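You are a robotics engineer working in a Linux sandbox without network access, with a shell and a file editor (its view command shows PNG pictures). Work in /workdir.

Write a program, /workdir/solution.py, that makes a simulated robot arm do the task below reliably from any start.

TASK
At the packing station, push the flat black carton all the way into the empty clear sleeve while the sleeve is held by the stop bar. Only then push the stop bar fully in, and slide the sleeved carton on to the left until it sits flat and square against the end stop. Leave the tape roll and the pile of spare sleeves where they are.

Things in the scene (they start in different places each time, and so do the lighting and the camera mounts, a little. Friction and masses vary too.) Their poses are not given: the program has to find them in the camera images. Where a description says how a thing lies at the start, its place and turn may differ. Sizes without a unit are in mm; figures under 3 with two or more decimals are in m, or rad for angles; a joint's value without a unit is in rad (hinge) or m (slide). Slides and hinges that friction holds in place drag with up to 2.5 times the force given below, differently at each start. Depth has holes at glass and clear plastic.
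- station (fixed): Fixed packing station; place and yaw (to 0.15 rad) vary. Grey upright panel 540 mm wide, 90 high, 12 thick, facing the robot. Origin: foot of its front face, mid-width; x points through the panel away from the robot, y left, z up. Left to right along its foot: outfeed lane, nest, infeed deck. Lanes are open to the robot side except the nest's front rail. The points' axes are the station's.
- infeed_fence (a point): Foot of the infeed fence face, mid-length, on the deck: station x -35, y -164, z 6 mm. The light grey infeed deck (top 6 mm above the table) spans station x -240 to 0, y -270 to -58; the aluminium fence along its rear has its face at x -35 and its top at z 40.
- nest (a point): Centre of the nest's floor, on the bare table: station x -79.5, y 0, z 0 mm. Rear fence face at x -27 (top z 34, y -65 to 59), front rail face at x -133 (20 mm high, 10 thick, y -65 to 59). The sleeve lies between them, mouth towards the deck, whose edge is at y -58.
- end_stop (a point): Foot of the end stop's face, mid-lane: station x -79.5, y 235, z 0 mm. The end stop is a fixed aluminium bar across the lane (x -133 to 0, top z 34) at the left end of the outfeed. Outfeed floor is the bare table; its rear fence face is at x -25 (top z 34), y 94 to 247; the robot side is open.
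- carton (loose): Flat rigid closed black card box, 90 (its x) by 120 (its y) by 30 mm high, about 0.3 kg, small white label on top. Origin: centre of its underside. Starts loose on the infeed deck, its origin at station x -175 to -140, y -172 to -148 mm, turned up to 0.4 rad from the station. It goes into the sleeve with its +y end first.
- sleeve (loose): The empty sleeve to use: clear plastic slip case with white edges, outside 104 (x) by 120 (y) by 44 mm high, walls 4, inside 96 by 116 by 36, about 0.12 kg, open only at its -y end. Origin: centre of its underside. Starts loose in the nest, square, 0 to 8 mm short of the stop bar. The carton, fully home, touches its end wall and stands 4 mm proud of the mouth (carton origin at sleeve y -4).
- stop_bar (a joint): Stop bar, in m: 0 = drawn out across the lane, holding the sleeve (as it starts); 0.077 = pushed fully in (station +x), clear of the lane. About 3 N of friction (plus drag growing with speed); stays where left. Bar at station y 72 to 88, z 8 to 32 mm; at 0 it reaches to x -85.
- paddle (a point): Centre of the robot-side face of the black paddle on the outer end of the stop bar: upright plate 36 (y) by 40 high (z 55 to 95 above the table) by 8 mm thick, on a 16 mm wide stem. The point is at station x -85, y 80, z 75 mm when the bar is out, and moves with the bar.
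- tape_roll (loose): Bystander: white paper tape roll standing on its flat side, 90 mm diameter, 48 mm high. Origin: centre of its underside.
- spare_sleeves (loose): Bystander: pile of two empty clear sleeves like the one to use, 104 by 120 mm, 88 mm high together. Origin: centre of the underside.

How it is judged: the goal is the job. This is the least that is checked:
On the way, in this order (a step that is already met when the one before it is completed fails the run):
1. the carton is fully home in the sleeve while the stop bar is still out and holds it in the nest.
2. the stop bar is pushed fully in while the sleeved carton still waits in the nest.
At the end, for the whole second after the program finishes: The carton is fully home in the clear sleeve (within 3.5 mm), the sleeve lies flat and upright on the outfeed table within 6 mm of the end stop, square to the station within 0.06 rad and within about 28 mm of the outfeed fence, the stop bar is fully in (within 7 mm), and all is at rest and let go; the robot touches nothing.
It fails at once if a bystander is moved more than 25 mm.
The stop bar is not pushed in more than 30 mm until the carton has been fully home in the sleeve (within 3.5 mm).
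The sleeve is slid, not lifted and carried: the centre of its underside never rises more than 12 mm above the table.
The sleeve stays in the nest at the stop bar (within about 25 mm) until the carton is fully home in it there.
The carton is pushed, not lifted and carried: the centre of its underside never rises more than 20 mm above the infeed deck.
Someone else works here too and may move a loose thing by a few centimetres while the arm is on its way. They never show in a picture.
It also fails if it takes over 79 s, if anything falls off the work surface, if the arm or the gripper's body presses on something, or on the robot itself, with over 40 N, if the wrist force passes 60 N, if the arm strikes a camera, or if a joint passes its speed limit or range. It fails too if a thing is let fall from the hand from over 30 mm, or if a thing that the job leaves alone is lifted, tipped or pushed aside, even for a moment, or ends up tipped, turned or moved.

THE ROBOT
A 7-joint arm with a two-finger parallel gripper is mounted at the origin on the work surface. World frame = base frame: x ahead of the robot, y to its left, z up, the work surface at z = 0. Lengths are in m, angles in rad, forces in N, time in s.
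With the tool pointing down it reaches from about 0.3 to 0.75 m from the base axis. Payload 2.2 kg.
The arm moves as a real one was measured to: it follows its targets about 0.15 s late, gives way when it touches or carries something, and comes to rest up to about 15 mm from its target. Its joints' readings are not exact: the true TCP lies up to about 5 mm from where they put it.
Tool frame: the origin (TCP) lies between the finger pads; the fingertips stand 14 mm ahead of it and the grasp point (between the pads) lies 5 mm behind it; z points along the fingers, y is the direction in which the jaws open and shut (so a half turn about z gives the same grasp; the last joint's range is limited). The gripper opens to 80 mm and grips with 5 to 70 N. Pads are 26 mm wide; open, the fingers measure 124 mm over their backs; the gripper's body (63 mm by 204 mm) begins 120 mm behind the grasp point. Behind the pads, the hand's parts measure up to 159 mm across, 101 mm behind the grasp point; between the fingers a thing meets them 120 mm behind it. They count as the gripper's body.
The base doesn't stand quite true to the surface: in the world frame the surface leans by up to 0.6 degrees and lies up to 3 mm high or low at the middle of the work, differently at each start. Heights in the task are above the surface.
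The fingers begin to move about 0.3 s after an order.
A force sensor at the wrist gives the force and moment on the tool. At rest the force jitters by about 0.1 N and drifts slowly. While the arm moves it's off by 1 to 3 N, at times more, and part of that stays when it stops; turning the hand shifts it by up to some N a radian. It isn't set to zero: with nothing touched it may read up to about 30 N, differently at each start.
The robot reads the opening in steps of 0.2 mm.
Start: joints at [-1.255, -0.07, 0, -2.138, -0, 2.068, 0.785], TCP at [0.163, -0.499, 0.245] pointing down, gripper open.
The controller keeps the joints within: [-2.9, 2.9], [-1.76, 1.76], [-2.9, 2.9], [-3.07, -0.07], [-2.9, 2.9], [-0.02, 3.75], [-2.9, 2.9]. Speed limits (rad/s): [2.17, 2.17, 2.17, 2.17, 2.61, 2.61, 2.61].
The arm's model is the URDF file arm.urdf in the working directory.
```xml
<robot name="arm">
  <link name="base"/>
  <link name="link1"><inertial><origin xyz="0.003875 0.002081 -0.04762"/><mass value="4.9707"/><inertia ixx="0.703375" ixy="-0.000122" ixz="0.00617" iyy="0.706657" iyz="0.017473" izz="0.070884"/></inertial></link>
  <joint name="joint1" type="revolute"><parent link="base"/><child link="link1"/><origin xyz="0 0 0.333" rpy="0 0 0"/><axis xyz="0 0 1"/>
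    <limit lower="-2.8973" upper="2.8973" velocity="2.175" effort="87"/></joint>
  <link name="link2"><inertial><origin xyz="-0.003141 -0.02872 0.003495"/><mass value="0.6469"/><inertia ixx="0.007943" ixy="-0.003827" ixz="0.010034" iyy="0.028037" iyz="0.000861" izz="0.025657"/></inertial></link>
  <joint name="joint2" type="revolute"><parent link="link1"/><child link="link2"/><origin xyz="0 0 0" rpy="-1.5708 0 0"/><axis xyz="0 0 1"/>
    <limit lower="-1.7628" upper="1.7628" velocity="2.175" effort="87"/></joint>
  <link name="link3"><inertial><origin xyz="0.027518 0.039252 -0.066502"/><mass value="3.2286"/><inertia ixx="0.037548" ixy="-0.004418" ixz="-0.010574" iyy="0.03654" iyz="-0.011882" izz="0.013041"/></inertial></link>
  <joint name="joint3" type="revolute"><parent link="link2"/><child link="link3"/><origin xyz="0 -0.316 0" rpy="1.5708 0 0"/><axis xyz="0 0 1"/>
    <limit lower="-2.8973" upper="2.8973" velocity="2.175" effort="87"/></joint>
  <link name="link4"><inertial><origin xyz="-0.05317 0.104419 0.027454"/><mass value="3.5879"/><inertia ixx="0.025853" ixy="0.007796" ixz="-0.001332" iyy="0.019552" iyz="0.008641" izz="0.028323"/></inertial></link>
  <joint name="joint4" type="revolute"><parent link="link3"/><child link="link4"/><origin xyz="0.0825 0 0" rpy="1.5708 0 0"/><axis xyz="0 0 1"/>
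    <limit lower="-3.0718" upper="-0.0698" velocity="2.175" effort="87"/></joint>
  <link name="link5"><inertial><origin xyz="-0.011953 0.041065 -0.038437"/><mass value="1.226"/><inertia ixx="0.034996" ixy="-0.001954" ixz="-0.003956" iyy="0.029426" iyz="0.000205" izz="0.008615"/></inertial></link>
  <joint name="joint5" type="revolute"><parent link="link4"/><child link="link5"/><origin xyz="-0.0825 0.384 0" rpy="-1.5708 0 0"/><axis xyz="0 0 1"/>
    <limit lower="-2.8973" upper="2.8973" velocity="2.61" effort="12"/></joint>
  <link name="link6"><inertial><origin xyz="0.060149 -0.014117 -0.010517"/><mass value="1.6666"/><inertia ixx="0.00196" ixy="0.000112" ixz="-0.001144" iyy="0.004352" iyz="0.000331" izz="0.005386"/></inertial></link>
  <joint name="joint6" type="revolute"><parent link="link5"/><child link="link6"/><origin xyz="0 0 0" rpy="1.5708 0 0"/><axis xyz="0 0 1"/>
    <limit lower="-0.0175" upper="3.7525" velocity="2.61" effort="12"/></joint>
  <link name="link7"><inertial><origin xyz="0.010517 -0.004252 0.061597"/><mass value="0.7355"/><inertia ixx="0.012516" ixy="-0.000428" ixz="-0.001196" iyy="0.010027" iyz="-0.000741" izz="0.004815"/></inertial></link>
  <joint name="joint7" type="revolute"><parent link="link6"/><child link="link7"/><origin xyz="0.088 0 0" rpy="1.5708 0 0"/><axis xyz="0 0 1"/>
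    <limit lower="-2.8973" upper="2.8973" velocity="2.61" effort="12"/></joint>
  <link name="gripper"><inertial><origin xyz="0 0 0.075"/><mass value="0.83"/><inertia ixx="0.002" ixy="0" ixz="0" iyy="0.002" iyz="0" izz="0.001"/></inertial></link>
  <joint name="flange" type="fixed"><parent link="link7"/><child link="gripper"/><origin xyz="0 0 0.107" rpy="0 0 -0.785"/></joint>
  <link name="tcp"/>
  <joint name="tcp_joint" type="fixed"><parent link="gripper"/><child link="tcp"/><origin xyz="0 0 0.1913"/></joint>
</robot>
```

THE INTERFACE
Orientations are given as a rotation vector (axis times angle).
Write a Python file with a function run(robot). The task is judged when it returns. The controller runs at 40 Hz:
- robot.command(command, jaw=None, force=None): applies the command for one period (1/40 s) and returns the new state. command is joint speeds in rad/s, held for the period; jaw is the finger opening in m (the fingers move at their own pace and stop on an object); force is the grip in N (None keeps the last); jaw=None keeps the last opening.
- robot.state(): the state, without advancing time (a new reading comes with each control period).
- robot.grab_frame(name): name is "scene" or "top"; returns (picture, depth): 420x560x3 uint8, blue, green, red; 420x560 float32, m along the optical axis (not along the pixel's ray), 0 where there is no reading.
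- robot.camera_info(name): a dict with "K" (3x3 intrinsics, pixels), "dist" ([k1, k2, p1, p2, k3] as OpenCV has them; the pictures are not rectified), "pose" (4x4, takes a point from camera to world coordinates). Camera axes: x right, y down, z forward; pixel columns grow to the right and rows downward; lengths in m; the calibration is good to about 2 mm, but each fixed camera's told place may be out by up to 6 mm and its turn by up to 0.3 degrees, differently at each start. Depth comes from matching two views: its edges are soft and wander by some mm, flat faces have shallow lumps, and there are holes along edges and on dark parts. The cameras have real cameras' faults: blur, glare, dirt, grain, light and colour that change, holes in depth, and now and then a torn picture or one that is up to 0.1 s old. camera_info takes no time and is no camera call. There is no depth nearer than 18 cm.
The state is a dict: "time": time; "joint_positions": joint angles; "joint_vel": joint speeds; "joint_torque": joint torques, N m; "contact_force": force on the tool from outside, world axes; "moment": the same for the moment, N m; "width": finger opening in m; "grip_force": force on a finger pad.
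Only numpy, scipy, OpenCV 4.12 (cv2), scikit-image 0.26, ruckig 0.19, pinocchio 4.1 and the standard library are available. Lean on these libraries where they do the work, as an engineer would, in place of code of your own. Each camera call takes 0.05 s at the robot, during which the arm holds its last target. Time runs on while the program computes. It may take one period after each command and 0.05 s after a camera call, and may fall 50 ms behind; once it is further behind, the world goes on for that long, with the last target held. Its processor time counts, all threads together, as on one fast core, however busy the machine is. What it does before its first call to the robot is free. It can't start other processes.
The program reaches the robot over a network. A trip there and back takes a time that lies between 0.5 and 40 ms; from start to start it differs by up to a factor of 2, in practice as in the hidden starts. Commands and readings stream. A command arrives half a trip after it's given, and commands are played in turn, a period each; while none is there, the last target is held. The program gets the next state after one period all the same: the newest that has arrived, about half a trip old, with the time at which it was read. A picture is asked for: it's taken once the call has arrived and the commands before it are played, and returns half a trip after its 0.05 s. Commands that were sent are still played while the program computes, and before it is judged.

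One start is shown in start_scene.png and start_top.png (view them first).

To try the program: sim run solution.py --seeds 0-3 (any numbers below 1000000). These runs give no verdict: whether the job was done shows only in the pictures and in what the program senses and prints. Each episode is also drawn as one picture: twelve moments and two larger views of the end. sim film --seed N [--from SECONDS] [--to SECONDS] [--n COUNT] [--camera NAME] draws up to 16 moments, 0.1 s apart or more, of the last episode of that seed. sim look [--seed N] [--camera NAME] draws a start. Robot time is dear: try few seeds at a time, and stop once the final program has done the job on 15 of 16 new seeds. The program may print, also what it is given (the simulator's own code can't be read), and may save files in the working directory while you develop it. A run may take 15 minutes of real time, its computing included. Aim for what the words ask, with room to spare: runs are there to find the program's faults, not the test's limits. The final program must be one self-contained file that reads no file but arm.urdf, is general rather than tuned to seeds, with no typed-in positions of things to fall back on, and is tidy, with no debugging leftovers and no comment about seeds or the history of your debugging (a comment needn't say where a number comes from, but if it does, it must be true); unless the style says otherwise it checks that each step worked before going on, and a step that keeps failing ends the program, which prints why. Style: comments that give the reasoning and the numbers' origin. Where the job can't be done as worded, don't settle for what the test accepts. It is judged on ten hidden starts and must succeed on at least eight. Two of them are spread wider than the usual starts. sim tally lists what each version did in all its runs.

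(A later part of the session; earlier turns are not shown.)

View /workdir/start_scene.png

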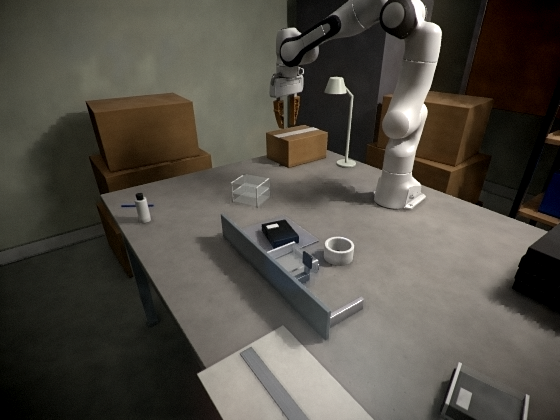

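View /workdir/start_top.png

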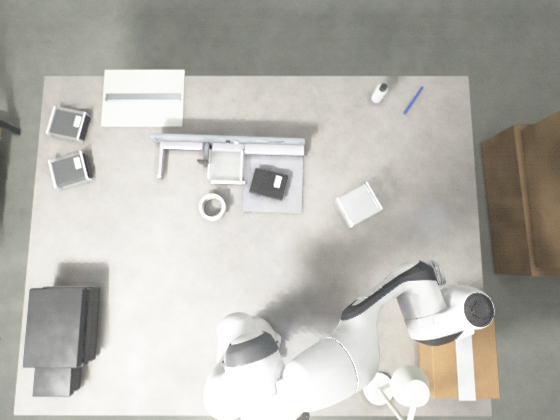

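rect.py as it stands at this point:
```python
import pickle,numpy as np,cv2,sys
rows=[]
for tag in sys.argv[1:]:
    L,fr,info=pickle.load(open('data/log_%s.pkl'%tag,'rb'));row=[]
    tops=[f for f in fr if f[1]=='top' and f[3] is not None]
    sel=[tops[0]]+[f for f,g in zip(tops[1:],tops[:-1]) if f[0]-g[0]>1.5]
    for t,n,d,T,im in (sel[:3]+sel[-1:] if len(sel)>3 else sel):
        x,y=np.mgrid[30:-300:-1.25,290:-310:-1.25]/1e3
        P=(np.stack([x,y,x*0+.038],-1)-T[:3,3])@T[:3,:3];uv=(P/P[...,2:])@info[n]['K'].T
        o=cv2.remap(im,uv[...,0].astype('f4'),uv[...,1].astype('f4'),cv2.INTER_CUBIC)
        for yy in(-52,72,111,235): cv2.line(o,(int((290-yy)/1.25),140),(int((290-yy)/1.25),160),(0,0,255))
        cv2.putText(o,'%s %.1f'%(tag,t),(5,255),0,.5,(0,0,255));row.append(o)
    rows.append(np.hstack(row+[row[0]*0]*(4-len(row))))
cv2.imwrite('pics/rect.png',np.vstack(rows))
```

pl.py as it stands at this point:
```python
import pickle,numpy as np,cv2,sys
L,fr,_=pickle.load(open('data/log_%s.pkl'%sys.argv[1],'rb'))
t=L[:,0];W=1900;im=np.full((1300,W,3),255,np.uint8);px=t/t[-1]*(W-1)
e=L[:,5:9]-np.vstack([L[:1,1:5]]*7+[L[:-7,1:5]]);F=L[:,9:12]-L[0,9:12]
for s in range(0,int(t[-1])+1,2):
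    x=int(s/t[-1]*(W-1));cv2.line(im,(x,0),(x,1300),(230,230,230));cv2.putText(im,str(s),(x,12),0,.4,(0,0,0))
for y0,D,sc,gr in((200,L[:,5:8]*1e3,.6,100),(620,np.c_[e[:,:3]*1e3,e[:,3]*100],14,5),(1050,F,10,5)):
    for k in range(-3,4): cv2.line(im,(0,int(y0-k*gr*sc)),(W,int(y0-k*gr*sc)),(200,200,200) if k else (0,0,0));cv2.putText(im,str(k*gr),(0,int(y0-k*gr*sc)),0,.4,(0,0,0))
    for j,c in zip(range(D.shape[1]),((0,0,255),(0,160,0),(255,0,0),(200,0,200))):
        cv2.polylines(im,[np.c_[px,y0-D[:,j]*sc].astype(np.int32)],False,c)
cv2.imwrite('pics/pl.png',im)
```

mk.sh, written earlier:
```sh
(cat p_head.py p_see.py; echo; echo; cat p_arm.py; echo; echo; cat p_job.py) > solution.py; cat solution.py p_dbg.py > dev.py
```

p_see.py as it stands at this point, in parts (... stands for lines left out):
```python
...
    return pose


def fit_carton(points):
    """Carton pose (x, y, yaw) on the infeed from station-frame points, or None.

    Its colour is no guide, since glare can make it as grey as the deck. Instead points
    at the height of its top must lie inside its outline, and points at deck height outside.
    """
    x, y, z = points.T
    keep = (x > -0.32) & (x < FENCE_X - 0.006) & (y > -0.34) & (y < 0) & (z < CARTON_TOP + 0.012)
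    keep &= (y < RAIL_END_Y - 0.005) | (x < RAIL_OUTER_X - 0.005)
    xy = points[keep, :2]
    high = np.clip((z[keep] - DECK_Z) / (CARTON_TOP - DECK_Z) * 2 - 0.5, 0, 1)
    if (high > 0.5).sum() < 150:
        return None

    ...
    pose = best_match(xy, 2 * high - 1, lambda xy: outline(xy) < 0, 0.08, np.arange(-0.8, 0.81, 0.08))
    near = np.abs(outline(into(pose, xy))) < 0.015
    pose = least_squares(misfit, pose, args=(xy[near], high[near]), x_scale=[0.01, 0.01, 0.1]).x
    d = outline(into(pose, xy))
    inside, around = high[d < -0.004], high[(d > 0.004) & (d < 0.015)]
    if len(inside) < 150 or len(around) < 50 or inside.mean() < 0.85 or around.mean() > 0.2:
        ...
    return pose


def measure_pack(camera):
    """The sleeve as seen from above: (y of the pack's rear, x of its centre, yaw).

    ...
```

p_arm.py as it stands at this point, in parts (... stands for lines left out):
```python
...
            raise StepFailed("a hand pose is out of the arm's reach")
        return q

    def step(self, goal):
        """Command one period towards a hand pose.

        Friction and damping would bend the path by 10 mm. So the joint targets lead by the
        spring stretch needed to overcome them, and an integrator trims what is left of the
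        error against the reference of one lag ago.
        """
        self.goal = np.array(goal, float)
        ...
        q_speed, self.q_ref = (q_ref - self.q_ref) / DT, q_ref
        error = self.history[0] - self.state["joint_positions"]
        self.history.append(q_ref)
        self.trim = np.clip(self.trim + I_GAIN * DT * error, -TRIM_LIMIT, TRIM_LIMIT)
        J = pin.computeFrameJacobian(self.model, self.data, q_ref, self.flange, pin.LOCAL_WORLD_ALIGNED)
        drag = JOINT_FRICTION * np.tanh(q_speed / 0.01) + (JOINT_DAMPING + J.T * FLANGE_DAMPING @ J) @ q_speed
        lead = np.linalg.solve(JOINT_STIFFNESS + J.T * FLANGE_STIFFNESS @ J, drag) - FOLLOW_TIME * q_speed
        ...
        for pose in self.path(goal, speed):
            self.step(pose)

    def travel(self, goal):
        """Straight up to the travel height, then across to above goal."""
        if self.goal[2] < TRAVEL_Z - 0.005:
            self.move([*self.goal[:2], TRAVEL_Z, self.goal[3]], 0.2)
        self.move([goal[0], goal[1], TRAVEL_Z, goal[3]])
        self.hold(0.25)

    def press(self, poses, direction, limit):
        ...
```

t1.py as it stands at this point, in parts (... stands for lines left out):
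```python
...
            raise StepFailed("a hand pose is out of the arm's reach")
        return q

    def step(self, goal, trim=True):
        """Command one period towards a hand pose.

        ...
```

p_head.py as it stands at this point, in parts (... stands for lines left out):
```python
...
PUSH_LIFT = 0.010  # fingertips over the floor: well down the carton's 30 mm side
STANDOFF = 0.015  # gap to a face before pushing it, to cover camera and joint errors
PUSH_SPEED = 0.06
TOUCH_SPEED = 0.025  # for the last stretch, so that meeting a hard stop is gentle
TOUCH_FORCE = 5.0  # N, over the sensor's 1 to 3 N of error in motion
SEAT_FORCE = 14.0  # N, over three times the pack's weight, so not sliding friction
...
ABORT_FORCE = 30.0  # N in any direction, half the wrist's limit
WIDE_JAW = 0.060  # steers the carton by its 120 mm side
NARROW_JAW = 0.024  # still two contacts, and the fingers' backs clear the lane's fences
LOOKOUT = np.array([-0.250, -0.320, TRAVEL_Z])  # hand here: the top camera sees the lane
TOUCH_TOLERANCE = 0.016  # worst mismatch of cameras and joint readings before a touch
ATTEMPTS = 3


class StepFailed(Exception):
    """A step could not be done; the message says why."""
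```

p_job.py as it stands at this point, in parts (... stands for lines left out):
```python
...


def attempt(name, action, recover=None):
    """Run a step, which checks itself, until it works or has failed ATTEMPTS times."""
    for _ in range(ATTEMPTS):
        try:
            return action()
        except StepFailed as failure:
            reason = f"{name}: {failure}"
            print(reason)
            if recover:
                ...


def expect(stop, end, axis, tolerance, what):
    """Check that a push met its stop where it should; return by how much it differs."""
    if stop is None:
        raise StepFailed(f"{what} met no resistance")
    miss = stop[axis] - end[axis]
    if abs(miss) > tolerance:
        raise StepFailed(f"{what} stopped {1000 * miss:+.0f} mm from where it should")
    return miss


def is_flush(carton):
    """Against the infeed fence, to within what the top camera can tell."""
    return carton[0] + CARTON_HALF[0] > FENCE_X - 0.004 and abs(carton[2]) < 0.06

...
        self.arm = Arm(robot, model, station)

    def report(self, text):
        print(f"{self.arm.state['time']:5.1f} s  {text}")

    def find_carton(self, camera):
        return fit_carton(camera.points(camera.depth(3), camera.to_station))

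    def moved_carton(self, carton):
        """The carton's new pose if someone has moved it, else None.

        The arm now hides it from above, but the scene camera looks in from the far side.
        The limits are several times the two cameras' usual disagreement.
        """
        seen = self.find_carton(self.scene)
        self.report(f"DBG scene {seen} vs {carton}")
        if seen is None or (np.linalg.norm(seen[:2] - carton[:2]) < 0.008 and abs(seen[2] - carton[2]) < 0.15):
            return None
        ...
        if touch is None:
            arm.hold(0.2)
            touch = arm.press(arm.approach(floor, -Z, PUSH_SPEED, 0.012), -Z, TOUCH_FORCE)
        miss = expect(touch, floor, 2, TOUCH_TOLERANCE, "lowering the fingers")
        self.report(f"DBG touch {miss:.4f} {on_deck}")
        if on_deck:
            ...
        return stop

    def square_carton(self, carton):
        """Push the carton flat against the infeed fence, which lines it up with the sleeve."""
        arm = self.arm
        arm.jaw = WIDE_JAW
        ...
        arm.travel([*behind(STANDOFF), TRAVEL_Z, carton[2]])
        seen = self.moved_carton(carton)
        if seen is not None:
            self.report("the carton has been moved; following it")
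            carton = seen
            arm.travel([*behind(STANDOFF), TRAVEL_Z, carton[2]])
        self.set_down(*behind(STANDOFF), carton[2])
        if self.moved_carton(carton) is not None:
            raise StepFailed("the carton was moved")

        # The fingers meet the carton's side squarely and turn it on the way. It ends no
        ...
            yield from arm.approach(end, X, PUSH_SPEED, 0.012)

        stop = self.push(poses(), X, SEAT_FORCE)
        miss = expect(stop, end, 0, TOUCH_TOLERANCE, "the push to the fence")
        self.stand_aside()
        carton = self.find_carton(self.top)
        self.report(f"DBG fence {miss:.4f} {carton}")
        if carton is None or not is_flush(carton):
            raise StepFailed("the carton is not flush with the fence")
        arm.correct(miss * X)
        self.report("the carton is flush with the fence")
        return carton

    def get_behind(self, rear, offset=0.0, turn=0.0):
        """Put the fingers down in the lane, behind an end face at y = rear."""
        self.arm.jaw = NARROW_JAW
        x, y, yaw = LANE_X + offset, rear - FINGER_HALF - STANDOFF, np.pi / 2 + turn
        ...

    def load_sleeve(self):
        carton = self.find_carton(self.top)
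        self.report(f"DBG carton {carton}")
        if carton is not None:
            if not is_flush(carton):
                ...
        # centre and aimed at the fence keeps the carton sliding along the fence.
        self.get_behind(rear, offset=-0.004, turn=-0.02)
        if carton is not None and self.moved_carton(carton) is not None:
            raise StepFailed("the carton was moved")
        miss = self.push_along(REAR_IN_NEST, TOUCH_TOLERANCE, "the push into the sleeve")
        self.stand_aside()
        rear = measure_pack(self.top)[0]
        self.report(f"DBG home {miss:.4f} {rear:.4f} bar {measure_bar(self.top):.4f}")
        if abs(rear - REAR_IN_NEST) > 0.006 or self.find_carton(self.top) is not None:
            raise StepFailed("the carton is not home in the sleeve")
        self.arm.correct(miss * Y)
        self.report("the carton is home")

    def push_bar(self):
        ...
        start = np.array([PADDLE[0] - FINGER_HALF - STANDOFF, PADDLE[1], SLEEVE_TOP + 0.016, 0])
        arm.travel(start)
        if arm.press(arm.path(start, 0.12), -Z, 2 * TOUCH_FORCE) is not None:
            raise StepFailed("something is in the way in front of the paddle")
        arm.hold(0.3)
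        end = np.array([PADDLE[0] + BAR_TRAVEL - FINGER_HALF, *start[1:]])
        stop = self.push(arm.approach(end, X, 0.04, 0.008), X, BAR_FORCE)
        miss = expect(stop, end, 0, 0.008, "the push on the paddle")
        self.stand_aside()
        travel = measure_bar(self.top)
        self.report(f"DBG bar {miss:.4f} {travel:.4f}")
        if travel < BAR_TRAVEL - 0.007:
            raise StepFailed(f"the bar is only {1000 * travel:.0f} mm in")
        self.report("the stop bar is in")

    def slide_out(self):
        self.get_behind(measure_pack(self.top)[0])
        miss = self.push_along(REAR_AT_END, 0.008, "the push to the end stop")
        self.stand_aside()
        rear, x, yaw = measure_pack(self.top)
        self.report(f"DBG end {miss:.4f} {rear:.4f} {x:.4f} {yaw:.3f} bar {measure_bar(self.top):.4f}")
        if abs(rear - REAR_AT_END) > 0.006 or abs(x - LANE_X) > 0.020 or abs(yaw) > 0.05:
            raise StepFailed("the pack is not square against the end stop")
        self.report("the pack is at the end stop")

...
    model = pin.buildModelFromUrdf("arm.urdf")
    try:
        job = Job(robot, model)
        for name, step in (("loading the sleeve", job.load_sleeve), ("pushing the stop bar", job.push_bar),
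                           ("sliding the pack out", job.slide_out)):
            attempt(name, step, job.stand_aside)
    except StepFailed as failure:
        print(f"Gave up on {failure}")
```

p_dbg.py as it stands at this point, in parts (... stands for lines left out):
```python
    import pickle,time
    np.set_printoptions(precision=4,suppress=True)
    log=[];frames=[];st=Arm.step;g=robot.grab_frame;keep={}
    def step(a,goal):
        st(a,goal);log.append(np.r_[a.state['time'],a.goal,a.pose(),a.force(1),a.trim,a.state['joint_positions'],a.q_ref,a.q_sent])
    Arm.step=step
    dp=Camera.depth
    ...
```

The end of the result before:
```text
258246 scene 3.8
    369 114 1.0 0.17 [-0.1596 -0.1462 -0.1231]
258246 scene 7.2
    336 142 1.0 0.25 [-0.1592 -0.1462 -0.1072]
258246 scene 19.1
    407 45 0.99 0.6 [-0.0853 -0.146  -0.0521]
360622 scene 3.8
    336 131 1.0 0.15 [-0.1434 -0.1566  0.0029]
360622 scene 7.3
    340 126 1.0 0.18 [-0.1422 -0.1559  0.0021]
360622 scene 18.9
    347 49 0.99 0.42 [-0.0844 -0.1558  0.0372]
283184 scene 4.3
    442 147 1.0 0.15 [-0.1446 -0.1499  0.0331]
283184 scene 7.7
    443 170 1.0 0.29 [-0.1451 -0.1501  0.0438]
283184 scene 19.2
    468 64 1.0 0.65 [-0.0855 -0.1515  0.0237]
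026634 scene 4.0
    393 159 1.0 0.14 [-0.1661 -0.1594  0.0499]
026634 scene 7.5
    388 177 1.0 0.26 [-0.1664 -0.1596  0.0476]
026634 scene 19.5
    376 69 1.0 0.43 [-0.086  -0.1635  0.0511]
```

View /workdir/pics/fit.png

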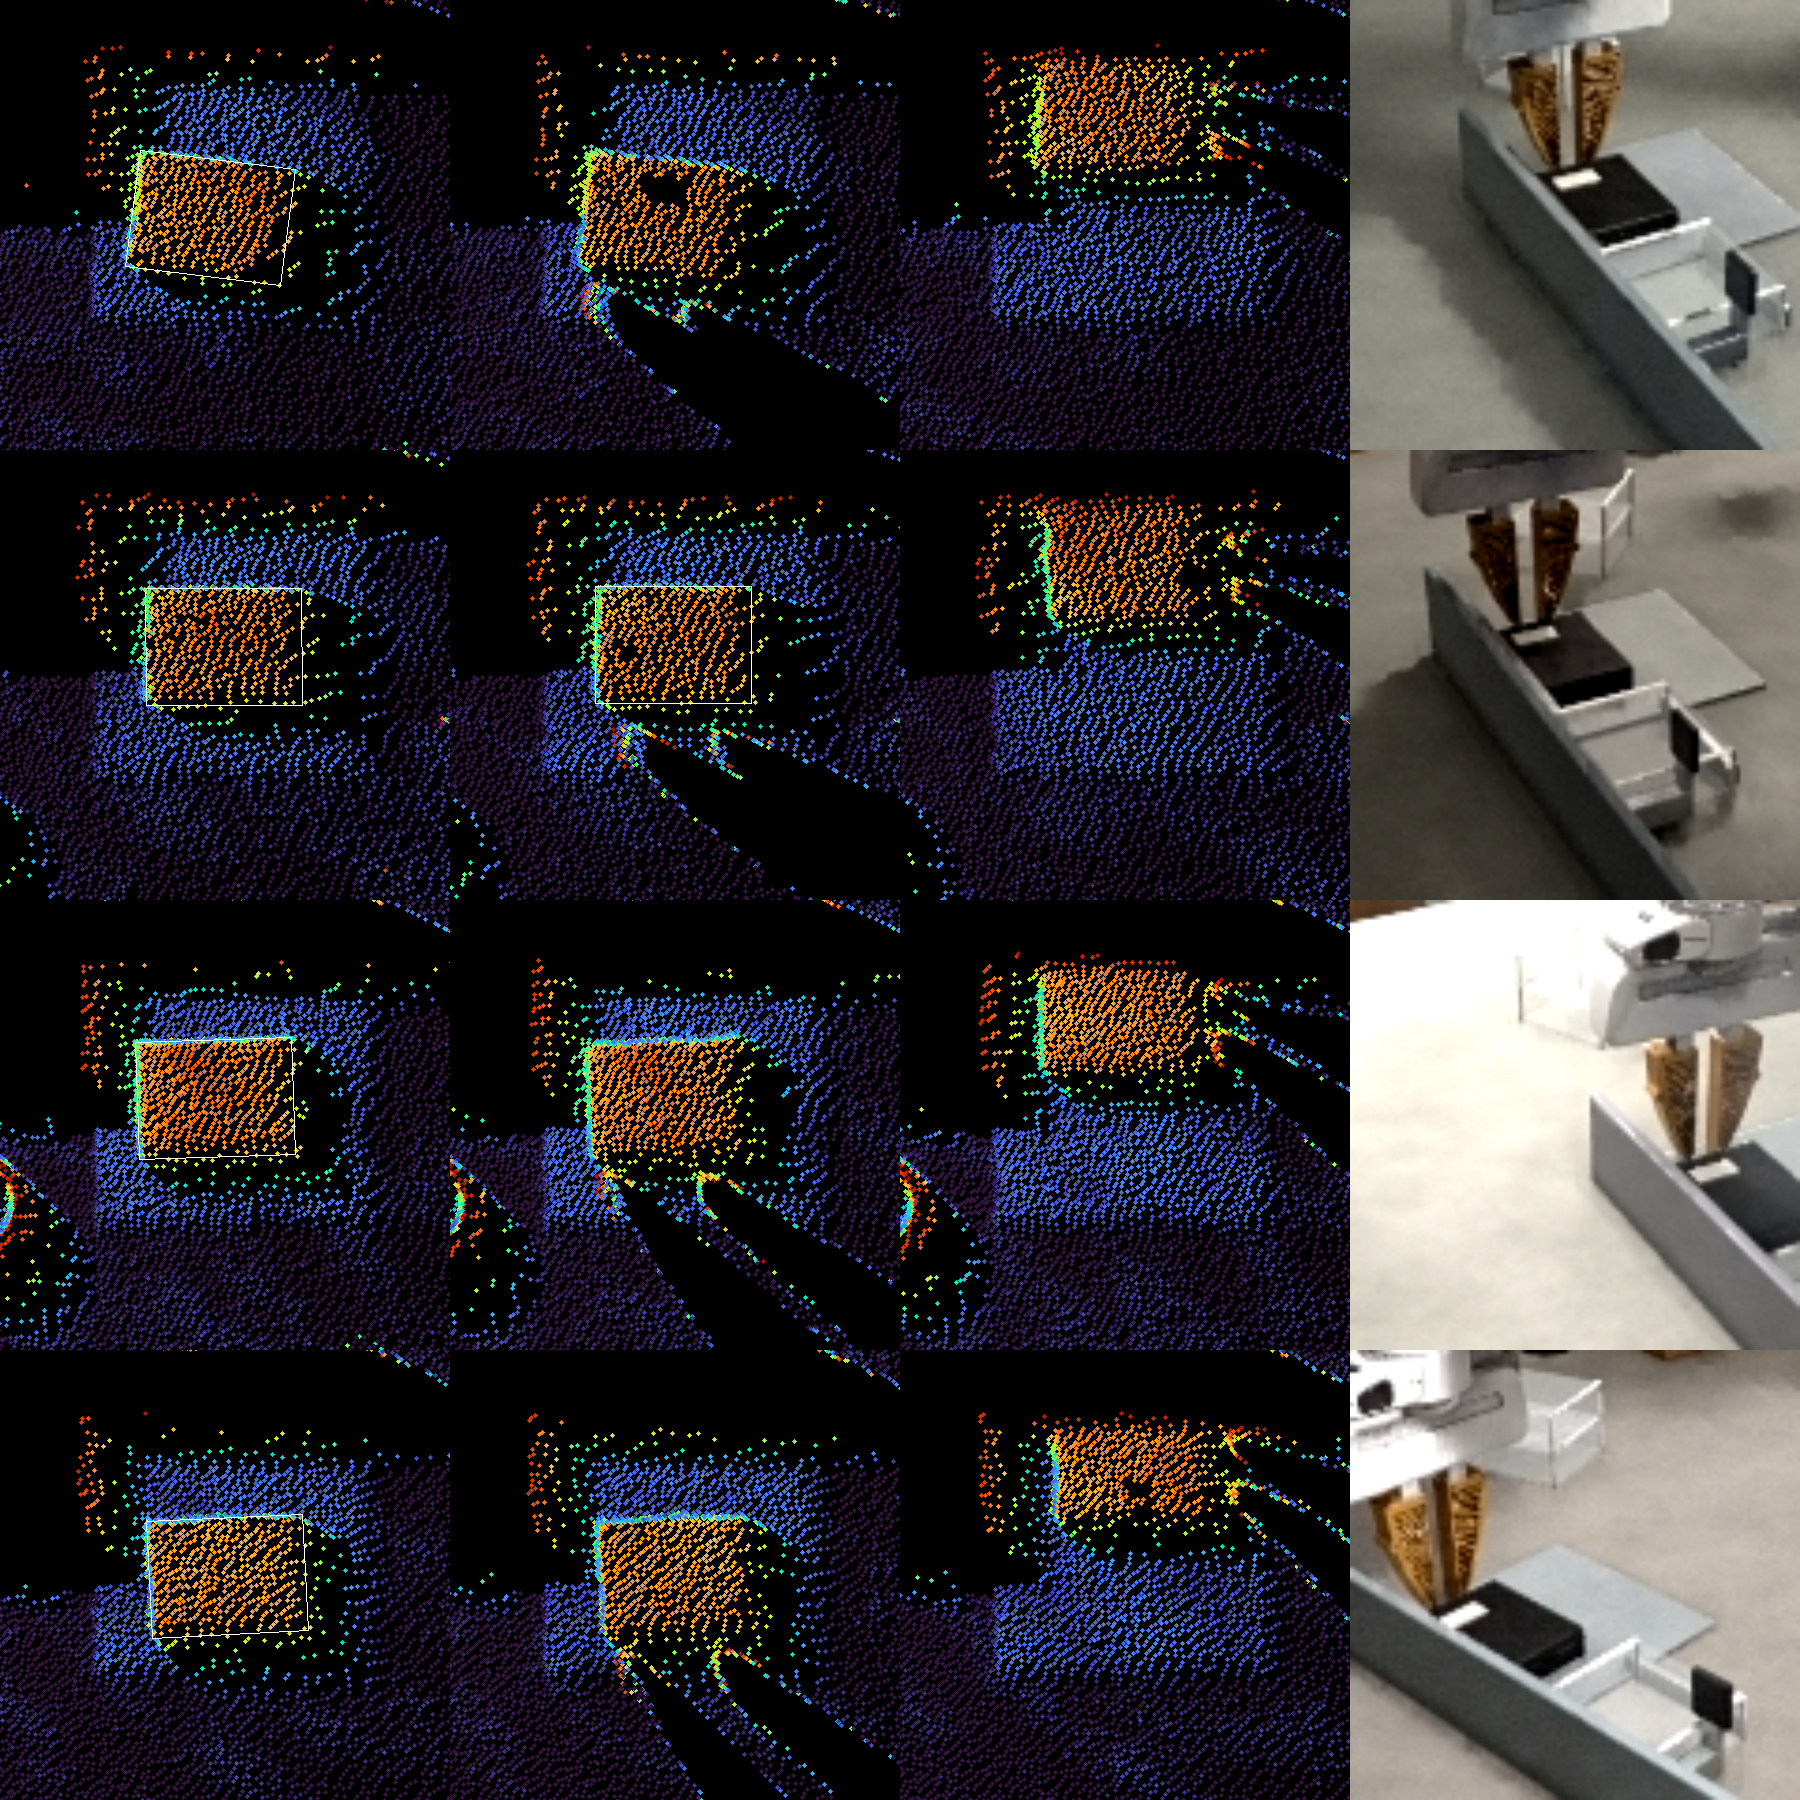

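```bash
cd /workdir; python3 - <<'E'
s=open('p_see.py').read()
a=s.index("    d = outline(into(pose, xy))");b=s.index("def measure_pack")
s=s[:a]+'''    inside = high[outline(into(pose, xy)) < -0.004]
    return pose if len(inside) >= 150 and inside.mean() > 0.85 else None


'''+s[b:]
s=s.replace("    if (high > 0.5).sum() < 150:","    if (high > 0.5).sum() < 150:  # its top covers 400 to 900 pixels")
open('p_see.py','w').write(s)

s=open('p_arm.py').read()
s=s.replace("    def step(self, goal):","    def step(self, goal, trim=True):")
s=s.replace("        self.trim = np.clip(","        if trim:\n            self.trim = np.clip(")
s=s.replace("error against the reference of one lag ago.","error against the reference of one lag ago. Without trim the arm is a plain spring.")
s=s.replace("""        self.move([goal[0], goal[1], TRAVEL_Z, goal[3]])
""","""        self.move([x, y, TRAVEL_Z, yaw])
""").replace("def travel(self, goal):","def travel(self, x, y, yaw):").replace("then across to above goal","then across")
open('p_arm.py','w').write(s)

s=open('p_head.py').read()
a=s.index("TOUCH_TOLERANCE");b=s.index("class StepFailed")
s=s[:a]+'''
# Checks. The first touch along an axis has the cameras' and the joint readings' errors in
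# it, and calibrates them away; later touches were seen to agree within 2 mm.
FIRST_TOUCH_TOLERANCE = 0.016
TOUCH_TOLERANCE = 0.005
SIGHT_TOLERANCE = 0.012  # the pack's rear edge was seen up to 9 mm off in the depth picture
ATTEMPTS = 3
LAST_RETRY_TIME = 65  # s: the shortest step takes about 13 of the 79 s allowed


'''+s[b:]
open('p_head.py','w').write(s)
E
cat > p_job.py <<'E'
# ---------------------------------------------------------------- the job

X, Y, Z = np.eye(3)


def attempt(name, action, recover=None):
    """Run a step, which checks itself, until it works or has failed ATTEMPTS times."""
    for _ in range(ATTEMPTS):
        try:
            return action()
        except StepFailed as failure:
            reason = f"{name}: {failure}"
            print(reason)
            if recover is not None and not recover():
                break
    raise StepFailed(reason)


def expect(stop, end, axis, tolerance, what):
    """Check that a push met its stop where it should; return by how much it differs."""
    if stop is None:
        raise StepFailed(f"{what} met no resistance")
    miss = stop[axis] - end[axis]
    if abs(miss) > tolerance:
        raise StepFailed(f"{what} stopped {1000 * miss:+.0f} mm from where it should")
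    return miss


def is_flush(carton):
    """Against the infeed fence, to within what the top camera can tell."""
    return carton[0] + CARTON_HALF[0] > FENCE_X - 0.004 and abs(carton[2]) < 0.06


def rail_overlap(carton):
    """How far the carton reaches in behind the nest's front rail, with 4 mm of margin."""
    corners = out_of(carton, CARTON_HALF * [[1, 1], [-1, 1]])
    outside = corners[corners[:, 0] < RAIL_OUTER_X, 1]
    return outside.max(initial=-np.inf) - RAIL_END_Y + 0.004


class Job:
    """The three steps. Each one checks itself, and can be repeated from the lookout."""

    def __init__(self, robot, model):
        self.top, self.scene = Camera(robot, "top"), Camera(robot, "scene")
        views = [attempt("finding the station from above", self.top.register)]
        try:
            views.append(attempt("finding the station from the side", self.scene.register))
        except StepFailed:
            print("Going on with the top camera alone")
            self.scene = None
        # The two cameras' errors are independent, so their mean is the better estimate.
        station = np.mean(views, axis=0)
        station[:3, :3] = Rotation.from_matrix(np.array(views)[:, :3, :3]).mean().as_matrix()
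        self.arm = Arm(robot, model, station)
        self.push_in_begun = False
        self.slide_begun = False

    def report(self, text):
        print(f"{self.arm.state['time']:5.1f} s  {text}")

    def moved_carton(self, carton):
        """The carton's new pose if someone has moved it, else None.

        The arm now hides it from above, but the scene camera looks in from the far side.
        The two cameras were seen to disagree by up to 11 mm when nothing had moved.
        """
        seen = find_carton(self.scene) if self.scene else None
        self.report(f"DBG scene {seen} vs {carton}")
        if seen is None or (np.linalg.norm(seen[:2] - carton[:2]) < 0.015 and abs(seen[2] - carton[2]) < 0.2):
            return None
        return seen

    def stand_aside(self, yaw):
        """Clear the top camera's view, turning the hand for the next push on the way."""
        self.arm.travel(*LOOKOUT, yaw)

    def recover(self):
        """Withdraw after a failed step; say whether there is time to try it again."""
        self.stand_aside(self.arm.goal[3])
        return self.arm.state["time"] < LAST_RETRY_TIME

    def touch_down(self, surface):
        """Lower the fingers until they feel the surface at this hand pose; return its miss."""
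        arm = self.arm
        above = np.array([*surface[:2], SLEEVE_TOP + 0.015, surface[3]])
        touch = arm.press(arm.path(above, 0.2), -Z, 2 * TOUCH_FORCE)
        if touch is None:
            arm.hold(0.2)
            touch = arm.press(arm.approach(surface, -Z, PUSH_SPEED, 0.012), -Z, TOUCH_FORCE)
        return expect(touch, surface, 2, FIRST_TOUCH_TOLERANCE, "lowering the fingers")

    def set_down(self, x, y, yaw):
        """Find the floor by touch and lift the fingers to pushing height above it."""
        arm = self.arm
        if box_distance(np.array([x, y]), *DECK) < 0:
            arm.correct(self.touch_down(np.array([x, y, DECK_Z, yaw])) * Z)
            lift = PUSH_LIFT
        else:
            # The fingers may land on the deck's rim or the table; clear the deck either way.
            self.touch_down(np.array([x, y, DECK_Z / 2, yaw]))
            lift = PUSH_LIFT + DECK_Z
        arm.move([x, y, arm.goal[2] + lift, yaw], PUSH_SPEED)
        arm.hold(0.3)

    def push(self, poses, direction, force):
        """Push until something holds, then back off so that the fingers can lift clear."""
        stop = self.arm.press(poses, direction, force)
        self.arm.move(self.arm.goal - 0.012 * np.append(direction, 0), PUSH_SPEED)
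        return stop

    def draw_back(self, carton):
        """Slide the carton to the right, out from behind the front rail; return its pose.

        The rail and the tape roll leave no safe room for the fingers at its left end, so
        they rest on its top instead: the pads grip it better than the deck does.
        """
        arm = self.arm
        arm.travel(*carton)
        self.touch_down(np.array([*carton[:2], CARTON_TOP, carton[2]]))
        # 12 mm of the arm's spring is about 10 N. The 25 mm are margin and the arm's give.
        for shift in ([0, 0, -0.012, 0], [0, -rail_overlap(carton) - 0.025, 0, 0]):
            for pose in arm.path(arm.goal + shift, 0.04):
                arm.step(pose, trim=False)
        arm.hold(0.2)
        arm.relax()
        self.stand_aside(0)
        carton = find_carton(self.top)
        self.report(f"DBG drawn {carton}")
        if carton is None or rail_overlap(carton) > 0:
            raise StepFailed("the carton is caught behind the front rail")
        return carton

    def square_carton(self, carton):
        """Push the carton flat against the infeed fence, which lines it up with the sleeve."""
        arm = self.arm
        arm.jaw = WIDE_JAW

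        def beside(gap):
            # Off centre if need be, to keep the left finger clear of the front rail.
            along = np.clip(RAIL_END_Y - WIDE_JAW - carton[1], -0.015, 0)
            return out_of(carton, [-CARTON_HALF[0] - FINGER_HALF - gap, along])

        arm.travel(*beside(STANDOFF), carton[2])
        seen = self.moved_carton(carton)
        if seen is not None:
            self.report("the carton has been moved; following it")
            carton = seen
        if rail_overlap(carton) > 0:
            carton = self.draw_back(carton)
        arm.travel(*beside(STANDOFF), carton[2])
        self.set_down(*beside(STANDOFF), carton[2])
        if self.moved_carton(carton) is not None:
            raise StepFailed("the carton was moved")

        # The fingers meet the carton's side squarely and turn it on the way. They also edge
        # it up to 15 mm towards the middle of the deck, away from the front rail.
        z, y = arm.goal[2], np.clip(DECK[:, 1].mean(), carton[1] - 0.015, carton[1])
        contact = np.array([*beside(0), z, carton[2]])
        end = np.array([FENCE_X - 2 * CARTON_HALF[0] - FINGER_HALF, y, z, 0])
        squared = end - [0.012, 0, 0, 0]

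        def poses():
            if contact[0] < squared[0] - 0.012:
                yield from arm.path(contact, PUSH_SPEED, 0, TOUCH_SPEED)
                yield from arm.path(squared, LOADED_SPEED, TOUCH_SPEED, TOUCH_SPEED)
            else:  # nearly there already
                yield from arm.path(squared, LOADED_SPEED)
            yield from arm.approach(end, X, TOUCH_SPEED, 0.012)

        stop = self.push(poses(), X, SEAT_FORCE)
        miss = expect(stop, end, 0, FIRST_TOUCH_TOLERANCE, "the push to the fence")
        self.stand_aside(np.pi / 2)
        carton = find_carton(self.top)
        self.report(f"DBG fence {miss:.4f} {carton}")
        if carton is None or not is_flush(carton):
            raise StepFailed("the carton is not flush with the fence")
        arm.correct(miss * X)
        self.report("the carton is flush with the fence")
        return carton

    def get_behind(self, rear, offset=0.0, turn=0.0):
        """Put the fingers down in the lane, behind an end face at y = rear."""
        self.arm.jaw = NARROW_JAW
        start = LANE_X + offset, rear - FINGER_HALF - STANDOFF, np.pi / 2 + turn
        self.arm.travel(*start)
        self.set_down(*start)

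    def push_along(self, rear, tolerance, what):
        """Push along the lane until the carton's rear is held at y = rear; return the miss."""
        end = np.array([LANE_X, rear - FINGER_HALF, self.arm.goal[2], np.pi / 2])
        stop = self.push(self.arm.approach(end, Y, PUSH_SPEED, tolerance + 0.003), Y, SEAT_FORCE)
        return expect(stop, end, 1, tolerance, what)

    def load_sleeve(self):
        """Step 1: the carton against the fence, then along it until it is home."""
        carton = find_carton(self.top)
        self.report(f"DBG carton {carton}")
        if carton is None and not self.push_in_begun:
            raise StepFailed("the carton is not on the infeed deck")
        if carton is None or (self.push_in_begun and carton[1] + CARTON_HALF[1] > REAR_IN_NEST + 0.015):
            # An earlier attempt left it part way in, where the sleeve's walls guide it.
            self.get_behind(measure_pack(self.top)[0])
        else:
            if not is_flush(carton):
                carton = self.square_carton(carton)
            # The mouth leaves only 2.5 mm on the robot's side. Starting a little off the
            # lane's centre, aimed at the fence, keeps the carton sliding along the fence.
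            self.get_behind(carton[1] - CARTON_HALF[1], offset=-0.004, turn=-0.02)
            if self.moved_carton(carton) is not None:
                raise StepFailed("the carton was moved")
        self.push_in_begun = True
        miss = self.push_along(REAR_IN_NEST, FIRST_TOUCH_TOLERANCE, "the push into the sleeve")
        self.stand_aside(np.pi / 4)
        rear = measure_pack(self.top)[0]
        self.report(f"DBG home {miss:.4f} {rear:.4f} bar {measure_bar(self.top):.4f}")
        if abs(rear - REAR_IN_NEST) > SIGHT_TOLERANCE or find_carton(self.top) is not None:
            raise StepFailed("the carton is not home in the sleeve")
        self.arm.correct(miss * Y)
        self.report("the carton is home")

    def push_bar(self):
        """Step 2: the shut fingers push the paddle until the bar bottoms out."""
        arm = self.arm
        arm.jaw = 0.0
        # Fingertips low on the paddle, yet 16 mm over the sleeve.
        start = np.array([PADDLE[0] - FINGER_HALF - STANDOFF, PADDLE[1], SLEEVE_TOP + 0.016, 0])
        arm.travel(*start[:2], 0)
        if arm.press(arm.path(start, 0.12), -Z, 2 * TOUCH_FORCE) is not None:
            raise StepFailed("something is in the way in front of the paddle")
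        arm.hold(0.3)
        end = np.array([PADDLE[0] + BAR_TRAVEL - FINGER_HALF, *start[1:]])
        stop = self.push(arm.approach(end, X, LOADED_SPEED, 0.008), X, BAR_FORCE)
        # Fingers that had missed the paddle would stop on the panel, 8 mm further on.
        miss = expect(stop, end, 0, TOUCH_TOLERANCE, "the push on the paddle")
        self.report(f"DBG bar {miss:.4f}")
        arm.move(arm.goal - [0.03, 0, 0, 0])  # the hand is about to turn: away from the panel
        self.report("the stop bar is in")

    def slide_out(self):
        """Step 3: on to the end stop. Pushing the carton, not the sleeve, keeps it home."""
        rear = measure_pack(self.top)[0] if self.slide_begun else REAR_IN_NEST
        self.slide_begun = True
        self.get_behind(rear)
        miss = self.push_along(REAR_AT_END, TOUCH_TOLERANCE, "the push to the end stop")
        self.stand_aside(np.pi / 2)
        rear, x, yaw = measure_pack(self.top)
        self.report(f"DBG end {miss:.4f} {rear:.4f} {x:.4f} {yaw:.3f} bar {measure_bar(self.top):.4f}")
        if abs(rear - REAR_AT_END) > SIGHT_TOLERANCE or abs(x - LANE_X) > 0.020 or abs(yaw) > 0.05:
            raise StepFailed("the pack is not square against the end stop")
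        self.report(f"the pack is at the end stop: {1000 * miss:+.1f} mm by touch, {yaw:+.3f} rad by sight; "
                    f"the bar is {1000 * measure_bar(self.top):.0f} mm in")


def run(robot):
    model = pin.buildModelFromUrdf("arm.urdf")
    try:
        job = Job(robot, model)
        attempt("loading the sleeve", job.load_sleeve, job.recover)
        attempt("pushing the stop bar", job.push_bar, job.recover)
        attempt("sliding the pack out", job.slide_out, job.recover)
    except StepFailed as failure:
        print(f"Gave up on {failure}")
E
python3 - <<'E'
import re
s=open('p_see.py').read()
s=s.replace('''def fit_carton(points):
    """Carton pose (x, y, yaw) on the infeed from station-frame points, or None.''','''def find_carton(camera):
    """The carton's pose (x, y, yaw) on the infeed, or None if it is not seen there.''').replace("""    x, y, z = points.T
    keep =""","""    points = camera.points(camera.depth(3), camera.to_station)
    x, y, z = points.T
    # The deck and 70 to 80 mm around it, less the fence and the nest.
    keep =""")
open('p_see.py','w').write(s)
s=open('p_head.py').read()
s=s.replace("LOOKOUT = np.array([-0.250, -0.320, TRAVEL_Z])","LOOKOUT = (-0.250, -0.320)").replace("TOUCH_SPEED = 0.025","LOADED_SPEED = 0.04  # for turning the carton, and for the bar, whose drag grows with speed\nTOUCH_SPEED = 0.025")
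open('p_head.py','w').write(s)
s=open('p_job.py').read()
s=s.replace("arm.path(arm.goal + shift, 0.04)","arm.path(arm.goal + shift, LOADED_SPEED)")
s=s.replace("""        if rail_overlap(carton) > 0:
            carton = self.draw_back(carton)
        arm.travel(*beside(STANDOFF), carton[2])
        self.set""","""        if rail_overlap(carton) > 0:
            carton = self.draw_back(carton)
        arm.travel(*beside(STANDOFF), carton[2])
        self.set""")
open('p_job.py','w').write(s)
s=open('p_dbg.py').read()
s=s.replace("def step(a,goal):","def step(a,goal,trim=True):").replace("st(a,goal)","st(a,goal,trim)")
open('p_dbg.py','w').write(s)
E
sh mk.sh
# Fault-injection copy: first shove the carton in behind the rail, and later knock it off the fence before the push in.
cat dev.py > fault1.py; cat >> fault1.py <<'E'
_ls=Job.load_sleeve
def ls(s):
    if not hasattr(s,'once'):
        s.once=1;a=s.arm;a.jaw=WIDE_JAW;c=find_carton(s.top);print('start',c)
        a.travel(*c);s.touch_down(np.array([*c[:2],CARTON_TOP,c[2]]))
        for sh in([0,0,-.012,0],[-.208-c[0],0,0,-c[2]*.5],[0,-.105-c[1],0,0]):
            for p in a.path(a.goal+sh,.05): a.step(p,trim=False)
        a.hold(.2);a.relax();s.stand_aside(0)
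    _ls(s)
Job.load_sleeve=ls
E
sim run fault1.py --seeds 13 | tee o.txt;  python3 rect.py 026634; python3 pl.py 026634
```

View /workdir/pics/rect.png

View /workdir/pics/pl.png

```text
seed 13: ran (70.32 s, 0.61 s of it while the program computed)
  peaks (forces smoothed over 0.04 s; joint_speed as a share of its limit): {'wrist_N': 21.19, 'joint_speed': 0.6}
  printed:
    start [-0.1657 -0.1608  0.0482]
     11.6 s  DBG carton [-0.1973 -0.1104  0.0923]
     13.2 s  DBG scene [-0.198  -0.112   0.0535] vs [-0.1973 -0.1104  0.0923]
     20.8 s  DBG drawn [-0.192  -0.1553  0.094 ]
     25.9 s  DBG scene [-0.1933 -0.1547  0.0732] vs [-0.192  -0.1553  0.094 ]
     33.8 s  DBG fence -0.0014 [-0.0798 -0.1649  0.0209]
     33.8 s  the carton is flush with the fence
     38.6 s  DBG scene [-0.0869 -0.1621  0.0444] vs [-0.0798 -0.1649  0.0209]
     46.4 s  DBG home -0.0040 -0.0496 bar 0.0019
     46.4 s  the carton is home
     54.1 s  DBG bar 0.0008
     54.7 s  the stop bar is in
     68.5 s  DBG end 0.0000 0.1083 -0.0853 0.003 bar 0.0754
     68.5 s  the pack is at the end stop: +0.0 mm by touch, +0.003 rad by sight; the bar is 76 mm in
    log 026634
seed 13 drawn, picture: /workdir/pics/film_14_13.png
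1 run
```

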